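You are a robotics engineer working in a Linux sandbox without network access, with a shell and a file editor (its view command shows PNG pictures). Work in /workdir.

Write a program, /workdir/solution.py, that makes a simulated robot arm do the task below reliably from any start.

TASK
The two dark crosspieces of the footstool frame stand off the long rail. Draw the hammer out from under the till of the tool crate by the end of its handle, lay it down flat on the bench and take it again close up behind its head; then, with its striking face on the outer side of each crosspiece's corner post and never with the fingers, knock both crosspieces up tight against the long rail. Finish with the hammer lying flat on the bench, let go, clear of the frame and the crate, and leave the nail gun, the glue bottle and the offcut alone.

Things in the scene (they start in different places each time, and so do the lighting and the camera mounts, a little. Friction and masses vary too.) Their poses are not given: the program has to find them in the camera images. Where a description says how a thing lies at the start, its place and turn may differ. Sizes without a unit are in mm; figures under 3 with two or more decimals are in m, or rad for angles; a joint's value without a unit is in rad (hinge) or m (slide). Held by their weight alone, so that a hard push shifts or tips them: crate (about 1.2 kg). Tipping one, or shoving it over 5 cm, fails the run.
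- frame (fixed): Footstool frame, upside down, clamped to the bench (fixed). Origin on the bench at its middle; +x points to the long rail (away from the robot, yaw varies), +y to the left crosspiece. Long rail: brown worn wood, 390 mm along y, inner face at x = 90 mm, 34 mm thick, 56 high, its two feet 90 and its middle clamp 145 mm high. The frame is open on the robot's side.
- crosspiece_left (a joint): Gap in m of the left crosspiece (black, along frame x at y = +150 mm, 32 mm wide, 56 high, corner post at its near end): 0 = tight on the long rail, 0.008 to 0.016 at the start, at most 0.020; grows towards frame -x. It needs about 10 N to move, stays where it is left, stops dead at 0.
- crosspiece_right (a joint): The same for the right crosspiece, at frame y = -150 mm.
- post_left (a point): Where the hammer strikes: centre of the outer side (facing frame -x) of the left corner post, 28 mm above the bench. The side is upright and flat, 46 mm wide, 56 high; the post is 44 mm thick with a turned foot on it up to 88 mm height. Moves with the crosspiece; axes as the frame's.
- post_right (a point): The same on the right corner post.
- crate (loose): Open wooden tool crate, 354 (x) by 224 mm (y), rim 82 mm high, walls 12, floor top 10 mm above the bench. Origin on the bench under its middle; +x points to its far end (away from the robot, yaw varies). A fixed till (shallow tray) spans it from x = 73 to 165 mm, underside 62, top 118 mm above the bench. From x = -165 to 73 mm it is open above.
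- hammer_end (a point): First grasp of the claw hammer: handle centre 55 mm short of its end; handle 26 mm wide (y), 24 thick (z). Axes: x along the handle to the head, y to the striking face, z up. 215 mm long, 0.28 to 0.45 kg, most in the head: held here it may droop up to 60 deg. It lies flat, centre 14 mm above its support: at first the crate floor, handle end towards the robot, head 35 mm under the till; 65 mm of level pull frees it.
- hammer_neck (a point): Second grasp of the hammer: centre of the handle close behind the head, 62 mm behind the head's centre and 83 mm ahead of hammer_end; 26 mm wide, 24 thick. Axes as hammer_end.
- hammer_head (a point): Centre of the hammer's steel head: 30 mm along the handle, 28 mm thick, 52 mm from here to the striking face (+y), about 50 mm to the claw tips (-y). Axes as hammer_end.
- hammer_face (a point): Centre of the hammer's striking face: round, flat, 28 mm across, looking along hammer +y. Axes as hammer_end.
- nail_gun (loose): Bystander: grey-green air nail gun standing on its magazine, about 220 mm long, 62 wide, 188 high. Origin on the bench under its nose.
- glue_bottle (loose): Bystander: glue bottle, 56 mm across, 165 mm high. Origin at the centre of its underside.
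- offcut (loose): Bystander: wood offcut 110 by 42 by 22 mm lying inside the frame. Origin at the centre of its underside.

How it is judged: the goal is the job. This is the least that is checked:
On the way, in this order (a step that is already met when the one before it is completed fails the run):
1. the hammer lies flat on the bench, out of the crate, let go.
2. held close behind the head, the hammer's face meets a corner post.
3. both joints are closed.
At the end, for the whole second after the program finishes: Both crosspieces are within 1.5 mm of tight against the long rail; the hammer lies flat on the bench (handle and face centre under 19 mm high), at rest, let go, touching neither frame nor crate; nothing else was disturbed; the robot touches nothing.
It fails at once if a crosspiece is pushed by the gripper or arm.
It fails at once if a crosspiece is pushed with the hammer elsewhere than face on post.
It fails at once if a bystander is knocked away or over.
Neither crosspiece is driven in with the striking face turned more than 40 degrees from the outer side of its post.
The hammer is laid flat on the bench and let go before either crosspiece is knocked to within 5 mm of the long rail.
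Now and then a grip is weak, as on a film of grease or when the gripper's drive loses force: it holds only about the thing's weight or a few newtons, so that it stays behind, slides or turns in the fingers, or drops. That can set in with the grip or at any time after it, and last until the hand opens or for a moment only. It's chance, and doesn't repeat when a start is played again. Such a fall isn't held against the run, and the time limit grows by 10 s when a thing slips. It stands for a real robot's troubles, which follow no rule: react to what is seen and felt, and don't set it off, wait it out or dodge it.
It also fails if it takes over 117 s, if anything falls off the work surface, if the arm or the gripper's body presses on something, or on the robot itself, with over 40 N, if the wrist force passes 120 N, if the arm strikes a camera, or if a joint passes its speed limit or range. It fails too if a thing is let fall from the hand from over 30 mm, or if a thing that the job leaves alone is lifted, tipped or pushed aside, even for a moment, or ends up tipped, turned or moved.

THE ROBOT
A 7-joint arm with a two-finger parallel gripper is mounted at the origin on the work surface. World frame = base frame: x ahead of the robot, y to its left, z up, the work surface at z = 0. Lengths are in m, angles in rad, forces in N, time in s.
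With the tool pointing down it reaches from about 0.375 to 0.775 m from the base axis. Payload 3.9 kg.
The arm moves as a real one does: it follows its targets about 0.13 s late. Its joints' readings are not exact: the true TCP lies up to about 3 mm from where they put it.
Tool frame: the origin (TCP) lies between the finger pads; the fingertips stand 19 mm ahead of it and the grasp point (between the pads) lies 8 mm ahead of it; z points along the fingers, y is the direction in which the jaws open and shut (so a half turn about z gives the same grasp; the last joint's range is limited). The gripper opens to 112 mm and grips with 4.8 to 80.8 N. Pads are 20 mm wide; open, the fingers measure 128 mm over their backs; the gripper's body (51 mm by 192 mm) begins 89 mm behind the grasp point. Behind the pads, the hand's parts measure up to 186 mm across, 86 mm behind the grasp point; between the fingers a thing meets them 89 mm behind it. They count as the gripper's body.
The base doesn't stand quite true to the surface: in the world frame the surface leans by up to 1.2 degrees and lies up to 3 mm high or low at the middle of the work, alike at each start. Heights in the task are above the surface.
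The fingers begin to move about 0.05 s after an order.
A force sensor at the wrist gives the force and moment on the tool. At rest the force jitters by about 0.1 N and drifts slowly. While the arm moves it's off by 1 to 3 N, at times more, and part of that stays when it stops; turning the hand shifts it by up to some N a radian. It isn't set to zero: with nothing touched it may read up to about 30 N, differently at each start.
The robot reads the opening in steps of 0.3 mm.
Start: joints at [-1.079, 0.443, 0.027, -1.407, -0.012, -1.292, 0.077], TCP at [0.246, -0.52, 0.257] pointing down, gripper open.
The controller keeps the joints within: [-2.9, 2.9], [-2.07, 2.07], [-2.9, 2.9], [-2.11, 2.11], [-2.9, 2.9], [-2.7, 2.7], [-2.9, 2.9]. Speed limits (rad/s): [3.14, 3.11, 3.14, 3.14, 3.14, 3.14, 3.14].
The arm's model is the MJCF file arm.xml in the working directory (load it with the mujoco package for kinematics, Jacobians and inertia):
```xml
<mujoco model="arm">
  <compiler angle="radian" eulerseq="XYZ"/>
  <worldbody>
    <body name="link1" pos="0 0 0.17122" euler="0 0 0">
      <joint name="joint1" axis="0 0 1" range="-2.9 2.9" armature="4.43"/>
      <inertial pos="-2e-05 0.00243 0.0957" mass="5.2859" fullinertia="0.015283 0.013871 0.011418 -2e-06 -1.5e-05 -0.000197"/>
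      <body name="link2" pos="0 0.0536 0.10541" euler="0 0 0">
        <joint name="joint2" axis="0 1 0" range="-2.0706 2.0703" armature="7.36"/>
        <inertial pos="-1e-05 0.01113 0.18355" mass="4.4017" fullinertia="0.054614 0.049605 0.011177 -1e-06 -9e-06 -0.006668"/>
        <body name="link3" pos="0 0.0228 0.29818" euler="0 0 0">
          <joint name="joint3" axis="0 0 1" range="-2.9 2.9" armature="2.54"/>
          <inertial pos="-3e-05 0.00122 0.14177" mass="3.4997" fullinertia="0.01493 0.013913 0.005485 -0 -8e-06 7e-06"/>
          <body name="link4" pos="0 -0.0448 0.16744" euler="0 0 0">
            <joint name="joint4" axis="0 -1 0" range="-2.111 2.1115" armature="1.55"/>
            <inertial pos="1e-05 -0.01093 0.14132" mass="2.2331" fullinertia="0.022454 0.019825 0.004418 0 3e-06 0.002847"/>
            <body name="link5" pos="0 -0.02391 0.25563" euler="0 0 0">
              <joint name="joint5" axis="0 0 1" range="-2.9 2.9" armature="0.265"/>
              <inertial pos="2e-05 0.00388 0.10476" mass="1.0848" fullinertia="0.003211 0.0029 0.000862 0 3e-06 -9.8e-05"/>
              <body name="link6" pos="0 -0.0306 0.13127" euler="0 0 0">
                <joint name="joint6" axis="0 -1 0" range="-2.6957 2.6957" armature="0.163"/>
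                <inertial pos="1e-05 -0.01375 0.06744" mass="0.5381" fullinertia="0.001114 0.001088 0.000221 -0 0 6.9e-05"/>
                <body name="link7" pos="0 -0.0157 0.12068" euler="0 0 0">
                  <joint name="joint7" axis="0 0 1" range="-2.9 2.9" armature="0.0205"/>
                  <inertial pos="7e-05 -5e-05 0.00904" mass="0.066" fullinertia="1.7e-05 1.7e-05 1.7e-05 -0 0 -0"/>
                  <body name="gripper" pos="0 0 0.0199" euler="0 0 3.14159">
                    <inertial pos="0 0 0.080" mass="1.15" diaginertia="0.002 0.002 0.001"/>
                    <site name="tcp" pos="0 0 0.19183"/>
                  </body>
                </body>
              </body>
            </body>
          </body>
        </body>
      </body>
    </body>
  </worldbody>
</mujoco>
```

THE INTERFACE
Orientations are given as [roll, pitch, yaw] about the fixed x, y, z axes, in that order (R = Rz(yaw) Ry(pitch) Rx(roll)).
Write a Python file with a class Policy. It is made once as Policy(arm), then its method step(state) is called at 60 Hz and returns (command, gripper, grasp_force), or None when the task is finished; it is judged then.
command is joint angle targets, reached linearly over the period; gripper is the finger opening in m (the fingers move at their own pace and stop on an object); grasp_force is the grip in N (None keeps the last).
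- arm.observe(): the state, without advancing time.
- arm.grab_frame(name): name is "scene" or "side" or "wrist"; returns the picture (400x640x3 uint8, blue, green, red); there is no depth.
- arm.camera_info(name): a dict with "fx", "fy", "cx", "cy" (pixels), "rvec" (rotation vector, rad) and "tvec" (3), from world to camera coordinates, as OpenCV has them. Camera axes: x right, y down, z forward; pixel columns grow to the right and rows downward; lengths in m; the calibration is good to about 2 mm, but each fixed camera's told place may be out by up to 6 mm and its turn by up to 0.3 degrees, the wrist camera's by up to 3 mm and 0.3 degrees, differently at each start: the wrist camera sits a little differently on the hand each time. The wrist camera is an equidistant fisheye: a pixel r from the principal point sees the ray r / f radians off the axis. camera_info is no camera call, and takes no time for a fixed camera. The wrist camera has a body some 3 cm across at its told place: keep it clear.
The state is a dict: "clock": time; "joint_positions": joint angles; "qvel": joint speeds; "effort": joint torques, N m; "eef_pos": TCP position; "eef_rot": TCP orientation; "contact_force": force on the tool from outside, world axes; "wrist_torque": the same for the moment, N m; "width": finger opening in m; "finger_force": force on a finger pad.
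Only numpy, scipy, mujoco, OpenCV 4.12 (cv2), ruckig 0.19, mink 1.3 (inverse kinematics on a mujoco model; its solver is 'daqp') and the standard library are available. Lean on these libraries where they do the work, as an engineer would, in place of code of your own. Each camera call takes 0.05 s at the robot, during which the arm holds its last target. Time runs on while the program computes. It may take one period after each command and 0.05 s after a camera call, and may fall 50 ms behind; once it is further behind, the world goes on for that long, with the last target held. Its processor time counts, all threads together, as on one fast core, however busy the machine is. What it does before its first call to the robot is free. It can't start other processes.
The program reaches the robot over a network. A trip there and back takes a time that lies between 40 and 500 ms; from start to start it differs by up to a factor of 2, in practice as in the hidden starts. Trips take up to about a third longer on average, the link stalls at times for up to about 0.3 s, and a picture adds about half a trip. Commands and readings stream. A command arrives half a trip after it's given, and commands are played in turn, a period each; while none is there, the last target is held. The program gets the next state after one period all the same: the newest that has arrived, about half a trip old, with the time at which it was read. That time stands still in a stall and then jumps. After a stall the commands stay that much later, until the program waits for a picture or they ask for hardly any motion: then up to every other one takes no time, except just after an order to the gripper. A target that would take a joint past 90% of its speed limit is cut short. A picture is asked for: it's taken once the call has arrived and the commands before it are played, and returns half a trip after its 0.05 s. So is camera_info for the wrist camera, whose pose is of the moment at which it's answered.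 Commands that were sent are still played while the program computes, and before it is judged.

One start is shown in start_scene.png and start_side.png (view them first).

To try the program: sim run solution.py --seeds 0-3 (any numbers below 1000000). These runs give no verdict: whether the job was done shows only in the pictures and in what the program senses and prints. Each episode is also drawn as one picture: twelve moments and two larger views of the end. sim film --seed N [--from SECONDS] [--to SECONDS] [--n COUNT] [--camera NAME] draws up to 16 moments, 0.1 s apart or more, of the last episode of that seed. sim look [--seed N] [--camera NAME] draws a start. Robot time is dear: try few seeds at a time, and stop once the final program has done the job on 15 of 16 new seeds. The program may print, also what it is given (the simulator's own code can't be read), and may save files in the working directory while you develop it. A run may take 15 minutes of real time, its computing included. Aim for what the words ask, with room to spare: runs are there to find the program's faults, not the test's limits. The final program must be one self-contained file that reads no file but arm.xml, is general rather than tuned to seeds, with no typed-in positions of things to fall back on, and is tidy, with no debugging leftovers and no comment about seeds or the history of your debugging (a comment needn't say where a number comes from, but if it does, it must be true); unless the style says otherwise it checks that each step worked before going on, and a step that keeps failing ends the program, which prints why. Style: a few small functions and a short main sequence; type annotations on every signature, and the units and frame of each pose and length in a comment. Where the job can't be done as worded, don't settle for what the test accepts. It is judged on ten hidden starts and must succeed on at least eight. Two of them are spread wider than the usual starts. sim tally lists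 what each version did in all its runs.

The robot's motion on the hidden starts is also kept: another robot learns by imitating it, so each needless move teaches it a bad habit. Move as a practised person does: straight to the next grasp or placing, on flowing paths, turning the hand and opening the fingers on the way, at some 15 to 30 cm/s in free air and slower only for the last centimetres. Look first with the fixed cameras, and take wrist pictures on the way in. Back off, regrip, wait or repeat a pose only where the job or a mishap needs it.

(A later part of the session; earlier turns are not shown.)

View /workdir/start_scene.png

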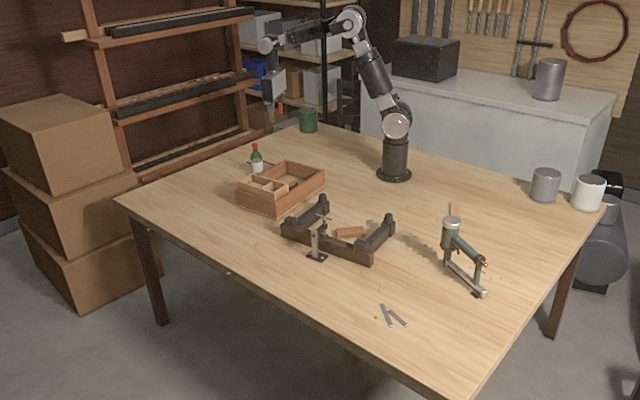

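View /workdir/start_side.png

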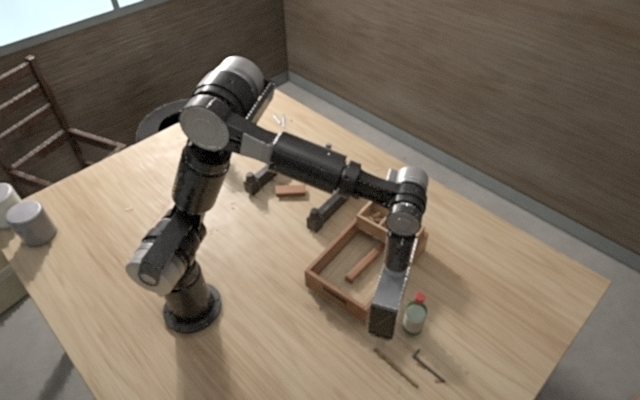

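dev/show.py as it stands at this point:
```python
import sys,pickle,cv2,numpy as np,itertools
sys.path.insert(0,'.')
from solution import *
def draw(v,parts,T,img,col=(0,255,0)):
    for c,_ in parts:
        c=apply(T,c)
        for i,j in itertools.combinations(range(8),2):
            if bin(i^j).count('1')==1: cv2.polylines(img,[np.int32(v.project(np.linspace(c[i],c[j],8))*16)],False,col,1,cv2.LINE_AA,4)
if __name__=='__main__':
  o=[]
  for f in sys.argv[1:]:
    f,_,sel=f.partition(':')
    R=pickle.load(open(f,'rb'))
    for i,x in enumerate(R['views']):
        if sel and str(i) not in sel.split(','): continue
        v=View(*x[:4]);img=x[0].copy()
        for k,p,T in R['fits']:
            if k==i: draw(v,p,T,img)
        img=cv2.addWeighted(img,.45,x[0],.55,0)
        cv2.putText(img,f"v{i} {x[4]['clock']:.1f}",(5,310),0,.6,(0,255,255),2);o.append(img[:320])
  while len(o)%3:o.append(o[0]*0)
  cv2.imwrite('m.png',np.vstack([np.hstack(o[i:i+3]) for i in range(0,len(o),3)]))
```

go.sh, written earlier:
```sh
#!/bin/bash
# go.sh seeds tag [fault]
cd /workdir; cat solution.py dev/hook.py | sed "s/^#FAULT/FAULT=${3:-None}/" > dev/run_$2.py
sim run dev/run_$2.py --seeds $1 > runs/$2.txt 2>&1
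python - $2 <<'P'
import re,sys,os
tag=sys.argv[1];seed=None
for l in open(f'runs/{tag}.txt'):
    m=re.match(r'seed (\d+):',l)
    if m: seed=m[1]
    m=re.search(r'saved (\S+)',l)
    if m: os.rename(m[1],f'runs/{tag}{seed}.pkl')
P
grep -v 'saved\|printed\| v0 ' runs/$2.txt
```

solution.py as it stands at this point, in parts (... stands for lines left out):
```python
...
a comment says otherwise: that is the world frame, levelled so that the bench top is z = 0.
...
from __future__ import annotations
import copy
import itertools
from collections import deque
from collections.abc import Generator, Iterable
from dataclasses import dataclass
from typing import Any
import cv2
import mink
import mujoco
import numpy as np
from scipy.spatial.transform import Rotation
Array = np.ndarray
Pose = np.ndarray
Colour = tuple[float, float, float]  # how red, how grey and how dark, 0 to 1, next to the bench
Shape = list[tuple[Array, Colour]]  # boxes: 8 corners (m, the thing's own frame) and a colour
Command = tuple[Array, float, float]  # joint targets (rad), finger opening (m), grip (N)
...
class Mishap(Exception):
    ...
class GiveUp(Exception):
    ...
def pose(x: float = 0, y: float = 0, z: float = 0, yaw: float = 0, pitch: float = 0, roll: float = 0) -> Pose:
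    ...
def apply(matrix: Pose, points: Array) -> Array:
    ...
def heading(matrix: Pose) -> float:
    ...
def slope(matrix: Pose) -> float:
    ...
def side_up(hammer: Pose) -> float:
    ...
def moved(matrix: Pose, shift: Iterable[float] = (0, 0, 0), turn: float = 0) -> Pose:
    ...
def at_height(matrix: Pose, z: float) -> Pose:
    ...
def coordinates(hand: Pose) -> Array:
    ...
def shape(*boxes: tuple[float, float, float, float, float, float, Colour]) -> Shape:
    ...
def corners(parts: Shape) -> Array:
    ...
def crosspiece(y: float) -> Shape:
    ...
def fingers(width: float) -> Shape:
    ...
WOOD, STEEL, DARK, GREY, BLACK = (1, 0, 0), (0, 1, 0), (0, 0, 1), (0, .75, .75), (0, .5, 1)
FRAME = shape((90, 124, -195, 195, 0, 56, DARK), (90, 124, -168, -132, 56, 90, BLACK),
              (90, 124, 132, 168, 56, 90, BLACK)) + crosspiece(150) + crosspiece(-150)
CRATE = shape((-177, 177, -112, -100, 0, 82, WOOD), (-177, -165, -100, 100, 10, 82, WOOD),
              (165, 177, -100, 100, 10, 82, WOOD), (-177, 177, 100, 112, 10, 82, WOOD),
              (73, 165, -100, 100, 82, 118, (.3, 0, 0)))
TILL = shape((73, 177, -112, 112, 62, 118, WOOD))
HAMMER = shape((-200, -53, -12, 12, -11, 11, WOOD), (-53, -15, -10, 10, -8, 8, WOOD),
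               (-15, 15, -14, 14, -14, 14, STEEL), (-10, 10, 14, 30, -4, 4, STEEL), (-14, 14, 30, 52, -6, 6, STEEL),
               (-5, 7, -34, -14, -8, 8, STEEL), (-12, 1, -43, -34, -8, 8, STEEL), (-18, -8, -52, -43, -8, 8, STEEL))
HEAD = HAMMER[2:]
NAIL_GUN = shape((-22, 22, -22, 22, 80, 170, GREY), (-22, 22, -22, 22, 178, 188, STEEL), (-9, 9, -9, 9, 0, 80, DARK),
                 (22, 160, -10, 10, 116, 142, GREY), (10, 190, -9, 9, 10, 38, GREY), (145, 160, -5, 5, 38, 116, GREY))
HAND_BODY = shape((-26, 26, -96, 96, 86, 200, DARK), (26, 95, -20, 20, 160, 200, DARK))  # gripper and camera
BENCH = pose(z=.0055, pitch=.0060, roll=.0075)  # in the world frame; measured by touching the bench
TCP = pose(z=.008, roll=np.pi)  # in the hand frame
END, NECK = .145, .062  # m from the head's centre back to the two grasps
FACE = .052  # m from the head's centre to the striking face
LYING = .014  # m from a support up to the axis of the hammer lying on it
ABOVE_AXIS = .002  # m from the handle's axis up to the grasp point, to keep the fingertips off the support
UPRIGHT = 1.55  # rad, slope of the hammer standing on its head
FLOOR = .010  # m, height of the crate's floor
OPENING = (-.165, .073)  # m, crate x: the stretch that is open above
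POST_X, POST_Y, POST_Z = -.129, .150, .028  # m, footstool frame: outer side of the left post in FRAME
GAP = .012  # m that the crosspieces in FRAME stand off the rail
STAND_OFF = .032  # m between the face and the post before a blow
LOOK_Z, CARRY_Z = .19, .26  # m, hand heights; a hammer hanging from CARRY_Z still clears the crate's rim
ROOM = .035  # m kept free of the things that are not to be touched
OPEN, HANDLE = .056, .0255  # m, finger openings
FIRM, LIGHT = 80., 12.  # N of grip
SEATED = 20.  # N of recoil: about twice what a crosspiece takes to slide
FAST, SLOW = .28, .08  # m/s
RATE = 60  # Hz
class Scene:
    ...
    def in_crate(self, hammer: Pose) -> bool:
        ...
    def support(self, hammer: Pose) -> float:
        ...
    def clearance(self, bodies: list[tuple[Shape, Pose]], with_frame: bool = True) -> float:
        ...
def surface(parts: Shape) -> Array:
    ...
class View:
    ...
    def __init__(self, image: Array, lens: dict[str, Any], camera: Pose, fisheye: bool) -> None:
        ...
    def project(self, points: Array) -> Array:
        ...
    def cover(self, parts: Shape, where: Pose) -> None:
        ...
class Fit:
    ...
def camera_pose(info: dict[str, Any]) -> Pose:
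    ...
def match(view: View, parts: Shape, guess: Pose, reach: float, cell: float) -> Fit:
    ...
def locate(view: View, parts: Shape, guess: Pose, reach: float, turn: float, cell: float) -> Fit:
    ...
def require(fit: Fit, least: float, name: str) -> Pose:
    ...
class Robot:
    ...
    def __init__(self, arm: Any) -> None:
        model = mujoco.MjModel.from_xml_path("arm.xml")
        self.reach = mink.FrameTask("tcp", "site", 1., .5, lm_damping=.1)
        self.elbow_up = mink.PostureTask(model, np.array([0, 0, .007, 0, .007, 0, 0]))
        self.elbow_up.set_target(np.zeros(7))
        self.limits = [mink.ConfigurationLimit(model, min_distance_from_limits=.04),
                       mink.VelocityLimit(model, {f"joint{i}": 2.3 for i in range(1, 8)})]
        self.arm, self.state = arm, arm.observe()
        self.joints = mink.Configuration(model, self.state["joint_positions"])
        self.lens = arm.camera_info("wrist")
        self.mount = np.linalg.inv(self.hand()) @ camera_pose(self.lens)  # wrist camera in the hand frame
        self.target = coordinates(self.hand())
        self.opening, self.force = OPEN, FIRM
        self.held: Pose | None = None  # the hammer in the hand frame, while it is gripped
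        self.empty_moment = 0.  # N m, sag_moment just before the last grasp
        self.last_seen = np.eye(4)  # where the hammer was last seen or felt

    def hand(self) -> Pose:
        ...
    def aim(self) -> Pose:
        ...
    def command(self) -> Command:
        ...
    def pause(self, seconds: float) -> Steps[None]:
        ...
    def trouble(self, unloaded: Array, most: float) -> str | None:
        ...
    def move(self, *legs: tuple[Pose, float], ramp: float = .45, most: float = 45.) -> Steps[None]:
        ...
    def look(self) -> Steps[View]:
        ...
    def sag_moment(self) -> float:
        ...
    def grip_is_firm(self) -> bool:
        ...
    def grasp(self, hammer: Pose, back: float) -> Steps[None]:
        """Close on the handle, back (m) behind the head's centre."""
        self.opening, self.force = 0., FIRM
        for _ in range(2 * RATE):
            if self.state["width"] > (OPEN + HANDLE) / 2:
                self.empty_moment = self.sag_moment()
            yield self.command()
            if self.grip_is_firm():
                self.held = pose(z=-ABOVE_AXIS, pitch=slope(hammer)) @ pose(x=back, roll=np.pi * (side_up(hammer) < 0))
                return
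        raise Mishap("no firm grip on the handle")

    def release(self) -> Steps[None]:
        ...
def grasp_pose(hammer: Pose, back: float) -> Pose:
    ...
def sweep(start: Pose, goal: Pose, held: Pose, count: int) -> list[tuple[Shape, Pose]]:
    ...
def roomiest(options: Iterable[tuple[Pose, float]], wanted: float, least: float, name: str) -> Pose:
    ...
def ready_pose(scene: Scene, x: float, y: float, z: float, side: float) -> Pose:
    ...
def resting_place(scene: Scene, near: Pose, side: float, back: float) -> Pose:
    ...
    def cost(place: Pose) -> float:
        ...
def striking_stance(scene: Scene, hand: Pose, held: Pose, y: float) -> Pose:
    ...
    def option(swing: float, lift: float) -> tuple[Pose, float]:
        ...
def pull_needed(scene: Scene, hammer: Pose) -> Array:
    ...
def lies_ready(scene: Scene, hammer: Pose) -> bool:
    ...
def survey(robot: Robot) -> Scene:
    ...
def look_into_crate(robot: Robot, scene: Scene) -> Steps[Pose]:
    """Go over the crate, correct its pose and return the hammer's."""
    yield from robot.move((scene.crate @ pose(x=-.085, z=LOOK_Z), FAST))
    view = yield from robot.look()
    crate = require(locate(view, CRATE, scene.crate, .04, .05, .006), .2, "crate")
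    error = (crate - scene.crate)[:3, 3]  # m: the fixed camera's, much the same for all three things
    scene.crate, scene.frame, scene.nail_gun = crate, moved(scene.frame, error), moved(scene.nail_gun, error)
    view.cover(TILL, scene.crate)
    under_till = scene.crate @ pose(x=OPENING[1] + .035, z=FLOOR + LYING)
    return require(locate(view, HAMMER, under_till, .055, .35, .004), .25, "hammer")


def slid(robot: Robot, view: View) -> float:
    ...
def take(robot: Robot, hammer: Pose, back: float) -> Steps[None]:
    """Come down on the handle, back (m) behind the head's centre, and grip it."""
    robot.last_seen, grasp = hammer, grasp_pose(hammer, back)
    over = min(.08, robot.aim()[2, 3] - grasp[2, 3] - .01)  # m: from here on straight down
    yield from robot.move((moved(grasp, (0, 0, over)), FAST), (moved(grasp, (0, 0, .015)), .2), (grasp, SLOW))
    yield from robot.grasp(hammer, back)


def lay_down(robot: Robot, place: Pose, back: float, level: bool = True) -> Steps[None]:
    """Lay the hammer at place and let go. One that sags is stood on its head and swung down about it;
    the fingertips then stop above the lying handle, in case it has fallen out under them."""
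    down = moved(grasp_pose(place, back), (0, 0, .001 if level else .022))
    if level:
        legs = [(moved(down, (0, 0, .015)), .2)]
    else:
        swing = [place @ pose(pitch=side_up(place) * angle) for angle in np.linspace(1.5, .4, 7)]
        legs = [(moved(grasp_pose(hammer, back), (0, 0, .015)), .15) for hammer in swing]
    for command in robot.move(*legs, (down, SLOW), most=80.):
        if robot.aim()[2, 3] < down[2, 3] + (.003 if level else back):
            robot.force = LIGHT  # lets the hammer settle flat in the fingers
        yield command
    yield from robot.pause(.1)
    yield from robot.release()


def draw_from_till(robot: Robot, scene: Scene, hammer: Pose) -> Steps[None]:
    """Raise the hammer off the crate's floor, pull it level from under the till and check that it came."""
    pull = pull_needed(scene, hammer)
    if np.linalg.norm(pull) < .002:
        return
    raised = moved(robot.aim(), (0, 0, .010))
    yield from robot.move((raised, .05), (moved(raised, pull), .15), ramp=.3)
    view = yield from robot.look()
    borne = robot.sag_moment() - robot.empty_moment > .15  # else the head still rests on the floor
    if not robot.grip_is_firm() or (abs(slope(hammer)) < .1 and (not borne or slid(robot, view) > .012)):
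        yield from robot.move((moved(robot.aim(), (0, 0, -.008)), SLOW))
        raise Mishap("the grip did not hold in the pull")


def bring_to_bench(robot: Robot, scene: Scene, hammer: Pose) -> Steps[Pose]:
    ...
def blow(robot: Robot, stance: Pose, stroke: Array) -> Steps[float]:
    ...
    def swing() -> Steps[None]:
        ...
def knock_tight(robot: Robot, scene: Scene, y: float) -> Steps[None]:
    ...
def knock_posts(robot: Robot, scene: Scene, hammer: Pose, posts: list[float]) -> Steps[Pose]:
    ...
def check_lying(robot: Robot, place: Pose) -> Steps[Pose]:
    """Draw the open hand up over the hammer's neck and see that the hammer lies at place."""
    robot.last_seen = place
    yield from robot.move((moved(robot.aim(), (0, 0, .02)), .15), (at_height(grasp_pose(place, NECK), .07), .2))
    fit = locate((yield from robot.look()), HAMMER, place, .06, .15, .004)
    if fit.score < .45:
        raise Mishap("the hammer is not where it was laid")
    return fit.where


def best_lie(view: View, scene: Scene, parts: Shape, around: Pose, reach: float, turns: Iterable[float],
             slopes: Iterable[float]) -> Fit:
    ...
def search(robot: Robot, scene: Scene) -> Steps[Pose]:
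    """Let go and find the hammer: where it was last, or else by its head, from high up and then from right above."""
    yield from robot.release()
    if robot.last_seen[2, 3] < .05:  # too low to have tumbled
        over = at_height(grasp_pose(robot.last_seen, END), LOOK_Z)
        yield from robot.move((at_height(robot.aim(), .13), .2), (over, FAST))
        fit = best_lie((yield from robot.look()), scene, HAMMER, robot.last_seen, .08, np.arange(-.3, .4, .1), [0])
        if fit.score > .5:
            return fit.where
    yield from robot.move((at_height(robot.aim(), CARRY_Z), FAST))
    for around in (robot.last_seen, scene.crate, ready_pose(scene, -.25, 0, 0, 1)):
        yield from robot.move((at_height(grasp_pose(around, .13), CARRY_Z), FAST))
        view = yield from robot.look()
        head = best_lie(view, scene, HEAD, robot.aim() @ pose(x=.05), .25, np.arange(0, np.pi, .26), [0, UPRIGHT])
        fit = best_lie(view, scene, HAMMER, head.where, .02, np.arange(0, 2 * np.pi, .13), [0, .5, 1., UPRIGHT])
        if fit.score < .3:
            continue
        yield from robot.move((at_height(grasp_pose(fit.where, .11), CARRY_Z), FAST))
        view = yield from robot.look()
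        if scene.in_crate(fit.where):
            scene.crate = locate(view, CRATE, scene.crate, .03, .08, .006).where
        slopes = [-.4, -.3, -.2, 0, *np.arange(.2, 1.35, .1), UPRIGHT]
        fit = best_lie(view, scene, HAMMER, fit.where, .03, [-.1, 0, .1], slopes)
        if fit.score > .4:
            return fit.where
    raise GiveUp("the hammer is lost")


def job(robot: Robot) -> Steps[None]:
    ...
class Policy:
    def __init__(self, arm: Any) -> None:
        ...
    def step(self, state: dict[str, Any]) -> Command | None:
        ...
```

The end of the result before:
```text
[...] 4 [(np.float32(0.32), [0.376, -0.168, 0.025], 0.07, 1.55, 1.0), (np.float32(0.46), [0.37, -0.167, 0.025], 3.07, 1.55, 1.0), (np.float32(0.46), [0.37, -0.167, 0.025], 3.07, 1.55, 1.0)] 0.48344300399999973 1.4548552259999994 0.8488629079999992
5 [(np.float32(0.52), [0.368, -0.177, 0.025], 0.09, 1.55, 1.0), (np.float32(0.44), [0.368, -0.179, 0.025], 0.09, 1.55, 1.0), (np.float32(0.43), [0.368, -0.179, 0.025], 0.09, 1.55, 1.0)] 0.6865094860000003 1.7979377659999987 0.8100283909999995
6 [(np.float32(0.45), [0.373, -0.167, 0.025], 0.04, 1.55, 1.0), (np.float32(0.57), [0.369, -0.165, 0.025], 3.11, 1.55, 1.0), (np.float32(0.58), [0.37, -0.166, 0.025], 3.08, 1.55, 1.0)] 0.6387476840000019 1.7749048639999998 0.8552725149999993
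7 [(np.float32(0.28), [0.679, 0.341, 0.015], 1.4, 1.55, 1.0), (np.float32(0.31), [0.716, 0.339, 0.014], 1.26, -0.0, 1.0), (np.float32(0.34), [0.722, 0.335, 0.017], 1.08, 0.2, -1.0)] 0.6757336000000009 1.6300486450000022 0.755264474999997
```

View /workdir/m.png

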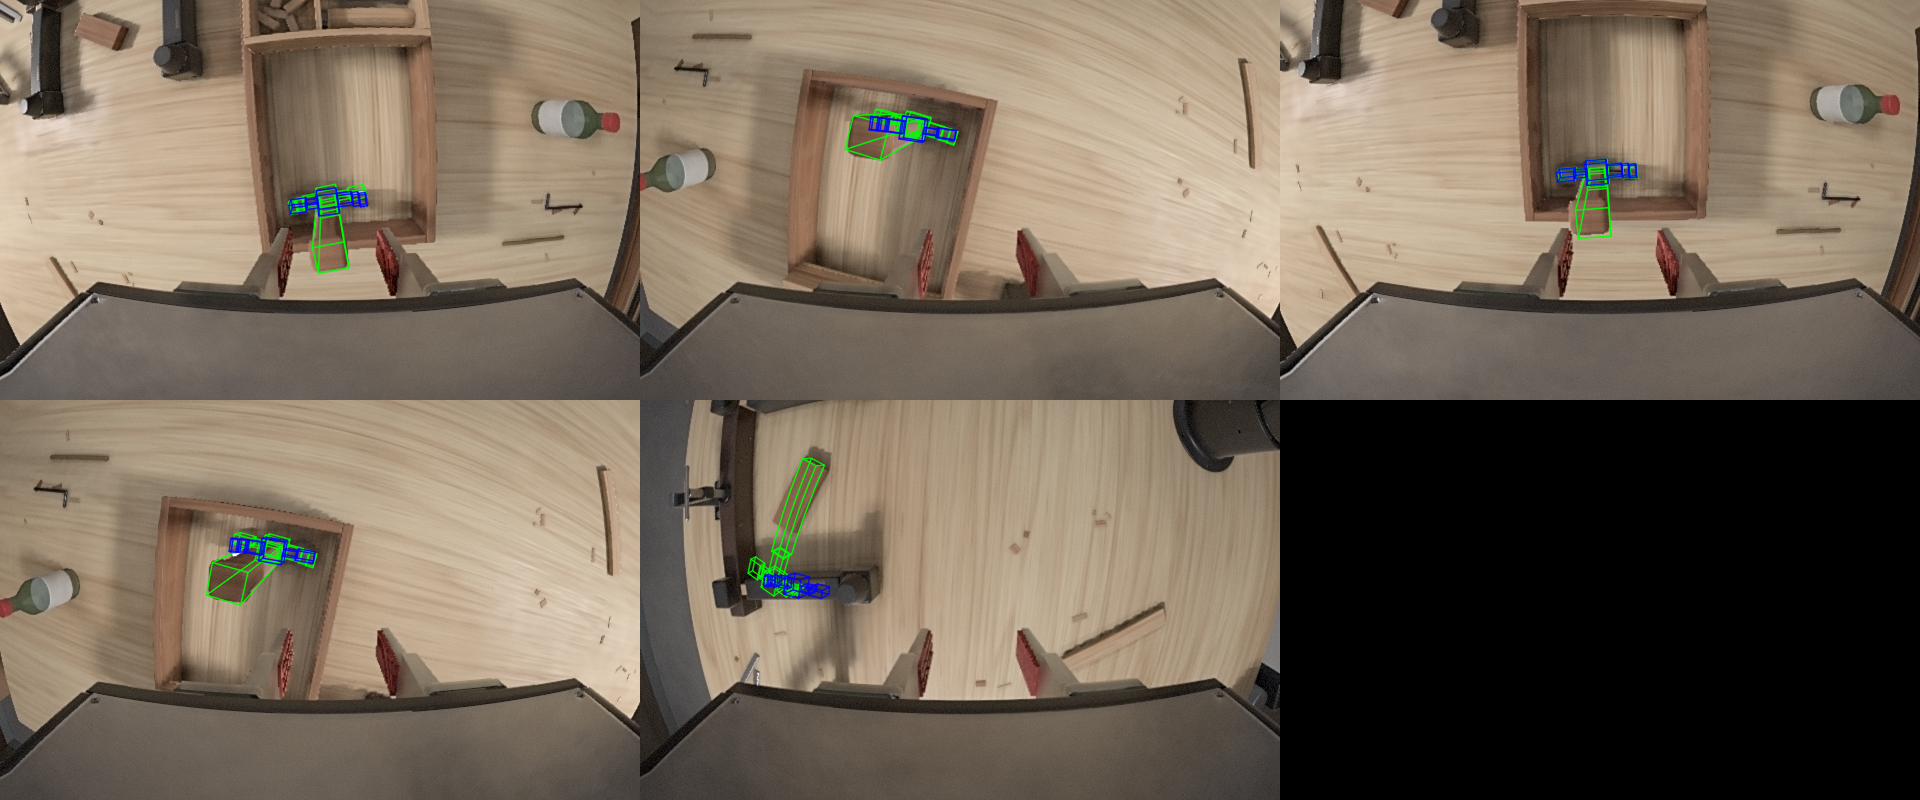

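```bash
cd /workdir; cat > dev/t.py <<'E'
import sys,glob,pickle,time;sys.path.insert(0,'.');sys.path.insert(0,'dev')
from solution import *
np.set_printoptions(precision=2,suppress=True,linewidth=200)
def hand(st): return np.linalg.inv(BENCH)@pose(*st['eef_pos'],*st['eef_rot'][::-1])@np.linalg.inv(TCP)
def mom(st):
    a=hand(st)[:3,:3];return (st['wrist_torque']+np.cross(.12*a[:,2],st['contact_force']))@a[:,1]
for f in ('a1','a13'):
  R=pickle.load(open(f'runs/{f}.pkl','rb'));L=R['log'];f0=L[0][0]['contact_force']
  for x in L[::7]:
    s=x[0]
    if 4.6<s['clock']<9.8: print(round(s['clock'],2),'%.2f'%mom(s),(x[2][:3,3]*1e3).round(1),x[2][:3,:3].T@(s['contact_force']-f0),round(s['finger_force']),round(s['width'],4))
  print(mom(R['views'][2][4]))
for f in sorted(glob.glob('runs/[ab]*.pkl')):
    R=pickle.load(open(f,'rb'));o=[]
    for i,p,T in R['fits']:
        x=R['views'][i]
        if i>3 and i<9 and x[4]['width']>.04:
            v=View(*x[:4]);v.cover(fingers(x[4]['width']),hand(x[4]))
            e=[locate(v,HAMMER,T@pose(roll=r),.01,.05,.004).evidence for r in (0,np.pi)];o.append(e[1]/e[0])
    print(f,np.array(o))
E
python dev/t.py
```

```text
4.75 0.65 [ 396.6 -271.6  163.6] [0.56 0.9  1.33] 0 0.0559
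4.88 0.66 [ 403.8 -280.6  133.3] [0.53 0.57 0.26] 0 0.0559
4.97 0.59 [ 409.3 -286.7  111.8] [-0.07 -0.34 -0.24] 0 0.0559
5.08 0.58 [ 416.2 -292.3   88.6] [0.56 0.51 0.31] 0 0.0559
5.22 0.61 [ 417.4 -293.3   63.4] [ 0.22  0.95 -0.35] 0 0.0559
5.33 0.56 [ 417.2 -293.2   45.4] [-0.15  0.34 -0.42] 0 0.0559
5.45 0.62 [ 416.6 -293.6   33.8] [ 0.32  0.57 -0.55] 0 0.0559
5.58 0.64 [ 415.7 -294.6   28. ] [ 0.38  0.54 -0.19] 0 0.0559
5.67 0.61 [ 415.4 -295.2   26.8] [0.16 0.67 0.06] 0 0.0559
5.8 0.61 [ 415.2 -295.7   26.6] [0.19 0.51 0.3 ] 0 0.0446
5.9 0.61 [ 415.  -295.8   26.5] [0.09 0.59 0.27] 0 0.0323
5.99 0.57 [ 414.9 -295.8   26.4] [-0.07  0.5   2.96] 80 0.0255
6.14 0.58 [ 414.9 -295.8   26.4] [0.11 0.74 3.01] 80 0.0255
6.26 0.59 [ 414.9 -295.8   26.4] [0.11 0.79 2.93] 80 0.0255
6.39 0.58 [ 414.9 -295.8   26.4] [0.15 0.74 3.06] 80 0.0255
6.51 0.61 [ 414.9 -295.8   26.4] [0.3  1.21 8.82] 80 0.0255
6.6 0.55 [ 414.9 -295.8   26.3] [0.68 1.09 8.42] 80 0.0255
6.73 0.55 [ 414.9 -295.8   26.3] [0.53 0.99 8.49] 80 0.0255
6.83 0.36 [ 414.8 -295.8   26.3] [ 2.57 -0.54  4.5 ] 80 0.0255
6.94 0.62 [ 412.  -294.8   28.5] [ 1.85  0.78 -0.98] 80 0.0255
7.06 0.65 [ 400.2 -292.1   32.1] [ 0.98  0.61 -1.13] 80 0.0255
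7.97 0.73 [ 350.4 -286.8   35.8] [ 0.26  1.13 -0.88] 80 0.0255
8.08 0.75 [ 350.6 -286.6   35.9] [-0.28  0.49 -0.67] 80 0.0255
8.22 0.76 [ 350.7 -286.5   35.9] [-0.42  0.67 -0.84] 80 0.0255
8.32 0.74 [ 350.7 -286.5   36. ] [-0.51  0.51 -0.82] 80 0.0255
8.43 0.75 [ 350.7 -286.5   36. ] [-0.4   0.68 -0.78] 80 0.0255
8.57 0.74 [ 350.9 -286.7   36. ] [-0.46  0.72 -0.96] 80 0.0255
8.68 0.71 [ 351.4 -286.9   37.1] [-0.24  0.71 -1.7 ] 80 0.0255
8.82 1.16 [ 347.4 -284.2   47. ] [-0.7   0.66 -5.31] 80 0.0255
8.92 0.99 [ 348.  -284.5   65.2] [-1.12  0.96 -3.1 ] 80 0.0255
9.02 1.07 [ 349.1 -285.1   83. ] [ 0.21 -0.03 -4.93] 80 0.0255
9.16 1.08 [ 348.7 -284.8  114.2] [ 0.05  0.7  -3.54] 80 0.0255
9.25 1.13 [ 349.2 -285.   137.1] [ 0.64  0.77 -3.18] 80 0.0255
9.34 1.05 [ 349.4 -285.   159.9] [-0.09  0.11 -3.6 ] 80 0.0255
9.49 1.05 [ 349.3 -285.2  197.2] [-0.1   0.92 -4.2 ] 80 0.0255
9.61 1.02 [ 349.1 -285.   225.1] [ 0.12  0.58 -2.69] 80 0.0255
9.72 1.16 [ 348.6 -278.8  246.3] [ 0.66 -1.6  -2.26] 80 0.0255
0.6856360093963797
4.61 -0.02 [ 535.7 -220.    46. ] [ 0.22 -0.57 -0.13] 0 0.0559
4.71 -0.06 [ 534.3 -219.6   35. ] [-0.27 -0.39 -0.42] 0 0.0559
4.86 -0.03 [ 533.1 -219.2   27.7] [ 0.01  0.07 -0.24] 0 0.0559
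4.96 0.00 [ 532.9 -219.2   26.8] [ 0.3  -0.2   0.14] 0 0.0546
5.04 -0.03 [ 532.8 -219.1   26.6] [ 0.1  -0.28  0.17] 0 0.0465
5.17 0.01 [ 532.6 -219.    26.5] [ 0.2  -0.1   0.39] 0 0.0313
5.31 0.03 [ 532.5 -219.1   26.4] [ 0.05 -0.45  1.29] 79 0.0255
5.44 0.00 [ 532.5 -219.1   26.4] [-0.04 -0.5   1.15] 79 0.0255
5.53 0.00 [ 532.5 -219.1   26.4] [-0.05 -0.49  1.24] 79 0.0255
5.62 0.07 [ 532.6 -218.9   26.4] [-0.74 -1.19  2.75] 79 0.0255
5.76 0.15 [ 532.7 -218.7   26.4] [-1.02 -1.76  4.6 ] 79 0.0255
5.88 -0.13 [ 532.2 -218.2   26.5] [ 1.55 -0.87  0.08] 79 0.0255
6.01 0.35 [ 526.5 -216.    29.8] [ 1.77 -0.48 -2.41] 79 0.0255
6.13 0.42 [ 511.3 -212.4   32.6] [ 1.39 -0.07 -2.6 ] 79 0.0255
6.25 0.37 [ 494.9 -211.2   33.5] [ 0.66 -0.16 -2.36] 79 0.0255
6.35 0.35 [ 480.5 -210.4   33.8] [-0.8  -0.27 -2.75] 79 0.0255
6.78 0.31 [ 465.8 -213.7   35.5] [ 0.1  -0.24 -2.72] 79 0.0255
7.03 0.33 [ 465.9 -214.1   35.8] [ 0.23 -0.33 -2.6 ] 79 0.0255
7.14 0.35 [ 465.9 -214.2   35.9] [ 0.39 -0.24 -2.59] 79 0.0255
7.25 0.31 [ 466.  -214.2   36.1] [ 0.04 -0.15 -2.67] 79 0.0255
7.38 0.34 [ 466.5 -214.4   38.1] [ 1.35 -0.96 -2.77] 79 0.0255
7.47 0.38 [ 462.9 -213.    44.9] [-0.71  0.03 -3.88] 79 0.0255
7.6 0.28 [ 463.3 -213.1   67.7] [-0.08 -0.72 -2.7 ] 79 0.0255
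7.72 0.34 [ 464.2 -213.3   98.1] [ 0.51  0.28 -2.2 ] 79 0.0255
7.84 0.39 [ 464.5 -213.4  127.4] [ 0.72  0.1  -2.5 ] 79 0.0255
7.96 0.33 [ 464.6 -213.4  156.4] [ 0.22 -0.82 -2.33] 79 0.0255
8.06 0.30 [ 464.6 -213.4  181.2] [-0.02 -0.48 -2.46] 79 0.0255
8.17 0.41 [ 464.7 -213.4  208.1] [ 0.97  0.02 -2.8 ] 79 0.0255
8.31 0.19 [ 464.5 -211.5  239.3] [ 0.03 -1.24 -1.39] 79 0.0255
8.43 -0.04 [ 466.2 -194.9  254.7] [-0.69 -0.4  -2.65] 79 0.0255
8.54 -0.57 [ 471.3 -170.1  260.9] [ 0.65 -0.03 -2.04] 79 0.0255
8.66 -0.96 [ 473.3 -137.9  261.6] [ 1.04  0.52 -1.98] 79 0.0255
8.73 -1.33 [ 474.4 -116.9  261.6] [ 0.63 -0.09 -1.81] 79 0.0255
8.88 -2.02 [477.  -76.8 261.8] [-0.08 -0.92 -2.42] 79 0.0255
9.01 -2.44 [480.3 -43.7 261.7] [ 0.47 -0.09 -2.54] 79 0.0255
9.12 -2.72 [483.3 -14.3 261.2] [ 1.02 -0.92 -1.62] 79 0.0255
9.24 -3.20 [486.8  19.5 258.5] [-0.21  0.57 -2.27] 79 0.0255
9.37 -3.55 [490.   52.7 249.6] [-0.71 -0.65 -2.76] 79 0.0255
9.47 -3.65 [491.7  78.9 240.5] [ 0.04  0.78 -1.97] 79 0.0255
9.6 -3.83 [492.6 113.4 227.5] [-0.16 -0.32 -1.72] 79 0.0255
9.72 -3.85 [495.8 144.2 217.9] [ 0.4   0.64 -1.81] 79 0.0255
0.3053967199556744
runs/a0.pkl [0.87 0.87]
runs/a1.pkl [0.87 0.88]
runs/a10.pkl [0.87 0.87]
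runs/a11.pkl [0.87 0.84]
runs/a12.pkl [0.84 0.87]
runs/a13.pkl [0.86 0.87]
runs/a8.pkl [0.86 0.86]
runs/a9.pkl [0.86 0.86]
runs/b11.pkl [0.86 0.84]
runs/b12.pkl [0.88 0.86]
```

```bash
cd /workdir; python - <<'E'
s=open('solution.py').read()
def rep(a,b):
    global s
    assert s.count(a)==1,a
    s=s.replace(a,b)
rep("(0, 0, .010))\n    yield from robot.move((raised, .05)","(0, 0, .015))\n    yield from robot.move((raised, .06)")
rep("(0, 0, -.008)","(0, 0, -.013)")
rep("""    borne = robot.sag_moment() - robot.empty_moment > .15  # else the head still rests on the floor
    if not robot.grip_is_firm() or (abs(slope(hammer)) < .1 and (not borne or slid(robot, view) > .012)):
""","""    drags = robot.sag_moment() - robot.empty_moment < .15  # the head still rests on the floor
    slack = drags and robot.grasps == 1  # a hammer that sags in a second grip too is carried sagging
    if not robot.grip_is_firm() or (abs(slope(hammer)) < .1 and (slack or slid(robot, view) > .012)):
""")
rep("        self.empty_moment = 0.  #","        self.grasps = 0\n        self.empty_moment = 0.  #")
rep("        self.opening, self.force = 0., FIRM\n","        self.opening, self.force, self.grasps = 0., FIRM, self.grasps + 1\n")
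rep("""    fit = locate((yield from robot.look()), HAMMER, place, .06, .15, .004)
""","""    view = yield from robot.look()
    fits = [locate(view, HAMMER, place @ pose(roll=roll), .06, .1, .005) for roll in (0, np.pi)]
    fit = max(fits, key=lambda fit: fit.evidence)
""")
rep("""        if fit.score < .3:
            continue
""","""        if fit.score < .3:
            continue
        if slope(fit.where) > UPRIGHT - .01 and fit.where[:3, 1] @ robot.last_seen[:3, 1] < 0:
            fit.where = moved(fit.where, turn=np.pi)  # from above, a standing hammer looks much the same both ways
""")
open('solution.py','w').write(s)
E
dev/go.sh 2 c "(1,1.9,0.8,5.)";  dev/go.sh 3 d "(1,1.3,99,5.)"; dev/go.sh 4 e "(1,0.1,99,5.)"; dev/go.sh 5 f "(1,2.9,99,0)"
```

```text
seed 2: stopped at 21.96 s: the arm or the gripper's body pressed on something with over 40 N (gripper body/arm wrist3 on hammer_c9) (21.96 s, 1.28 s of it while the program computed)
  peaks (forces smoothed over 0.04 s; joint_speed as a share of its limit): {'wrist_N': 60.99, 'joint_speed': 0.57}
      3.6 v1 crate 0.69 d=(-8.0,-17.9,-0.038) at (0.505,-0.194,0.00) lag 0.6 cpu 0.16
      3.6 v1 hammer 0.67 d=(0.6,12.6,-0.038) at (0.614,-0.181,-0.04) lag 0.6 cpu 0.22
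      7.6 v2 hammer 0.62 d=(2.0,-1.0,0.000) at (0.147,-0.001,0.00) lag 0.7 cpu 0.04
      8.8 finger force 5.0 width 0.0258
      9.1 finger force 0.0 width 0.0171
    the hammer slipped out of the fingers: looking for the hammer
     11.9 v3 LIE 0.59 at [ 0.365 -0.174  0.025] yaw 0.15 slope 1.55 side 1.0 cpu 0.67
     11.9 v3 LIE 0.50 at [ 0.365 -0.172  0.025] yaw 0.16 slope 1.55 side 1.0 cpu 1.86
     14.1 v4 crate 0.71 d=(-9.0,-1.9,0.028) at (0.496,-0.196,0.03) lag 0.5 cpu 0.14
     14.1 v4 LIE 0.48 at [ 0.364 -0.171  0.025] yaw 0.14 slope 1.55 side 1.0 cpu 0.57
     19.4 v5 frame 0.78 d=(7.9,4.7,-0.005) at (0.682,0.188,0.05) lag 0.9 cpu 0.19
seed 2 drawn, picture: /workdir/pics/film_31_2.png
1 run
seed 3: ran (30.27 s, 0.53 s of it while the program computed)
  peaks (forces smoothed over 0.04 s; joint_speed as a share of its limit): {'wrist_N': 26.75, 'joint_speed': 0.49}
      3.4 v1 crate 0.57 d=(-7.3,-0.0,-0.019) at (0.504,-0.235,0.02) lag 0.6 cpu 0.11
      3.4 v1 hammer 0.64 d=(4.0,-16.3,-0.012) at (0.616,-0.249,0.01) lag 0.6 cpu 0.16
      7.4 v2 hammer 0.46 d=(1.6,1.6,0.000) at (0.147,0.002,0.00) lag 0.8 cpu 0.05
      8.0 finger force 4.9 width 0.0262
     11.3 v3 frame 0.70 d=(2.8,-3.2,-0.005) at (0.618,0.169,0.20) lag 1.5 cpu 0.21
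     12.1 finger force 5.1 width 0.0258
     16.8 v4 hammer 0.63 d=(-35.1,-3.4,-0.031) at (0.406,0.085,-1.40) lag 0.4 cpu 0.07
     16.8 v4 hammer 0.53 d=(-35.1,3.4,0.031) at (0.406,0.085,-1.40) lag 0.4 cpu 0.08
          stance -0.15 yaw -1.57 slope -0.00 gun [0.019 0.373] cpu 0.01
     20.4 v5 hammer 0.64 d=(0.0,0.0,0.000) at (0.062,0.000,0.00) lag 0.7 cpu 0.06
     20.4 v5 post 0.70 d=(0.0,0.0,0.000) at (0.648,0.022,0.20) lag 0.7 cpu 0.05
     22.0 BLOW stroke 61.0 went 46.5 recoil 26.8 wmax 25.5
          stance 0.15 yaw -1.57 slope -0.00 gun [0.019 0.373] cpu 0.01
     24.5 v6 hammer 0.62 d=(0.0,0.0,0.000) at (0.062,0.000,0.00) lag 0.9 cpu 0.04
     24.5 v6 post 0.63 d=(-2.4,1.4,0.000) at (0.585,0.317,0.20) lag 0.9 cpu 0.04
     26.1 BLOW stroke 61.0 went 48.1 recoil 26.1 wmax 25.5
     28.7 v7 hammer 0.70 d=(-0.7,0.0,0.000) at (0.366,0.297,-1.37) lag 0.5 cpu 0.08
     28.7 v7 hammer 0.60 d=(-0.7,0.0,-0.000) at (0.366,0.297,-1.37) lag 0.5 cpu 0.08
    done: both crosspieces are tight and the hammer lies on the bench
seed 3 drawn, picture: /workdir/pics/film_32_3.png
1 run
seed 4: ran (36.54 s, 0.79 s of it while the program computed)
  peaks (forces smoothed over 0.04 s; joint_speed as a share of its limit): {'wrist_N': 36.17, 'joint_speed': 0.5}
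      3.9 v1 crate 0.70 d=(16.1,5.9,-0.013) at (0.585,-0.197,0.12) lag 0.3 cpu 0.14
      3.9 v1 hammer 0.65 d=(-0.0,0.5,-0.006) at (0.692,-0.184,0.11) lag 0.3 cpu 0.15
      6.4 finger force 60.0 width 0.0255
    the grip did not hold in the pull: looking for the hammer
      8.7 finger force 4.9 width 0.0258
     10.9 v3 LIE 0.65 at [ 0.641 -0.195  0.024] yaw 0.11 slope -0.00 side 1.0 cpu 0.44
     14.7 v4 hammer 0.52 d=(0.9,0.6,0.000) at (0.146,0.001,0.00) lag 0.8 cpu 0.04
     18.7 v5 hammer 0.67 d=(5.0,1.9,0.000) at (0.150,0.002,0.00) lag 2.1 cpu 0.04
     18.7 v5 frame 0.61 d=(-6.6,-5.9,0.010) at (0.687,0.187,-0.05) lag 2.1 cpu 0.10
     22.4 v6 hammer 0.73 d=(-2.7,0.0,-0.008) at (0.463,0.125,-1.62) lag 0.4 cpu 0.07
     22.4 v6 hammer 0.64 d=(-2.7,-0.0,0.008) at (0.463,0.125,-1.62) lag 0.4 cpu 0.07
          stance -0.15 yaw -1.57 slope -0.00 gun [-0.094  0.384] cpu 0.01
     26.0 v7 hammer 0.64 d=(0.0,0.0,0.000) at (0.062,0.000,0.00) lag 1.1 cpu 0.05
     26.0 v7 post 0.70 d=(-4.4,-1.6,-0.000) at (0.676,0.036,-0.05) lag 1.1 cpu 0.04
     27.8 BLOW stroke 61.0 went 44.0 recoil 36.0 wmax 25.5
          stance 0.15 yaw -1.57 slope -0.00 gun [-0.094  0.384] cpu 0.02
     30.4 v8 hammer 0.61 d=(0.4,0.0,0.000) at (0.062,0.000,0.00) lag 0.5 cpu 0.04
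     30.4 v8 post 0.67 d=(-1.9,-3.0,-0.000) at (0.692,0.334,-0.05) lag 0.5 cpu 0.04
     32.0 BLOW stroke 61.0 went 47.5 recoil 30.5 wmax 25.5
     34.9 v9 hammer 0.69 d=(-0.1,-3.4,-0.031) at (0.471,0.373,-1.65) lag 0.5 cpu 0.08
     34.9 v9 hammer 0.61 d=(-0.1,3.4,0.031) at (0.471,0.373,-1.65) lag 0.5 cpu 0.07
    done: both crosspieces are tight and the hammer lies on the bench
seed 4 drawn, picture: /workdir/pics/film_33_4.png
1 run
seed 5: ran (49.48 s, 2.25 s of it while the program computed)
  peaks (forces smoothed over 0.04 s; joint_speed as a share of its limit): {'wrist_N': 29.61, 'joint_speed': 0.57}
      3.4 v1 crate 0.62 d=(5.8,12.0,-0.019) at (0.493,-0.341,-0.15) lag 0.8 cpu 0.09
      3.4 v1 hammer 0.61 d=(-4.8,10.4,-0.081) at (0.596,-0.346,-0.23) lag 0.8 cpu 0.13
      5.7 finger force 47.2 width 0.0262
      5.7 finger force 78.2 width 0.0258
      7.6 v2 hammer 0.45 d=(1.9,0.9,0.000) at (0.147,0.001,0.00) lag 0.5 cpu 0.05
     10.0 finger force 5.6 width 0.0262
     11.9 v3 frame 0.53 d=(-15.6,-10.5,-0.030) at (0.654,0.169,0.08) lag 1.5 cpu 0.12
     12.6 finger force 0.0 width 0.0339
     17.2 v4 hammer 0.02 d=(-49.1,43.8,0.117) at (0.480,0.129,-1.37) lag 0.3 cpu 0.06
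     17.2 v4 hammer 0.02 d=(-49.1,-43.8,-0.117) at (0.480,0.129,-1.37) lag 0.3 cpu 0.06
    the hammer is not where it was laid: looking for the hammer
     19.5 v5 LIE 0.10 at [ 0.374 -0.029  0.014] yaw -1.09 slope -0.00 side 1.0 cpu 0.34
     21.8 v6 LIE 0.42 at [ 0.547 -0.075  0.015] yaw 0.16 slope 1.55 side 1.0 cpu 0.44
     21.8 v6 LIE 0.73 at [ 0.53  -0.069  0.014] yaw -0.39 slope -0.00 side -1.0 cpu 1.34
     25.0 v7 LIE 0.83 at [ 0.534 -0.07   0.014] yaw -0.38 slope -0.00 side -1.0 cpu 0.51
     31.7 v8 hammer 0.69 d=(4.6,0.0,0.000) at (0.150,0.000,0.00) lag 0.6 cpu 0.04
     31.7 v8 frame 0.60 d=(6.0,0.0,-0.000) at (0.660,0.170,0.08) lag 0.6 cpu 0.11
     35.3 v9 hammer 0.69 d=(-3.5,1.0,0.008) at (0.435,0.223,1.65) lag 0.5 cpu 0.09
     35.3 v9 hammer 0.61 d=(-0.8,-1.0,-0.008) at (0.435,0.226,1.65) lag 0.5 cpu 0.09
          stance 0.15 yaw 1.57 slope -0.00 gun [-0.055  0.402] cpu 0.01
     39.0 v10 hammer 0.57 d=(0.9,0.0,0.000) at (0.063,0.000,0.00) lag 0.9 cpu 0.03
     39.0 v10 post 0.57 d=(-4.4,-1.0,-0.000) at (0.643,0.318,0.08) lag 0.9 cpu 0.02
     40.7 BLOW stroke 61.0 went 46.6 recoil 29.5 wmax 25.5
          stance -0.15 yaw 1.57 slope 0.40 gun [-0.055  0.402] cpu 0.04
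     43.2 v11 hammer 0.56 d=(3.3,0.0,0.000) at (0.065,0.000,0.00) lag 2.0 cpu 0.03
     43.2 v11 post 0.71 d=(-0.4,2.0,-0.000) at (0.672,0.022,0.08) lag 2.0 cpu 0.03
     44.9 BLOW stroke 61.0 went 50.2 recoil 24.0 wmax 25.5
     47.8 v12 hammer 0.66 d=(-0.3,3.4,0.023) at (0.424,0.025,1.63) lag 0.7 cpu 0.06
     47.8 v12 hammer 0.58 d=(1.6,-4.0,-0.023) at (0.424,0.027,1.63) lag 0.7 cpu 0.06
    done: both crosspieces are tight and the hammer lies on the bench
seed 5 drawn, picture: /workdir/pics/film_34_5.png
1 run
```

```bash
cd /workdir; sim film --seed 2 --from 20.4 --to 21.96 --n 16 --camera scene; python -c "
import cv2,numpy as np,glob
im=cv2.imread(sorted(glob.glob('pics/part_*_2.png'))[-1])
t=[cv2.resize(im[r*225+65:r*225+145,c*300+120:c*300+210],None,fx=4,fy=4,interpolation=cv2.INTER_CUBIC) for r in range(4) for c in range(4)]
cv2.imwrite('m2.png',np.vstack([np.hstack(t[i*4:i*4+4]) for i in range(4)]))"; python dev/show.py runs/last.pkl:2,6,7,10,11,12
```

View /workdir/m2.png

View /workdir/m.png

```text
picture: /workdir/pics/part_4_2.png
```

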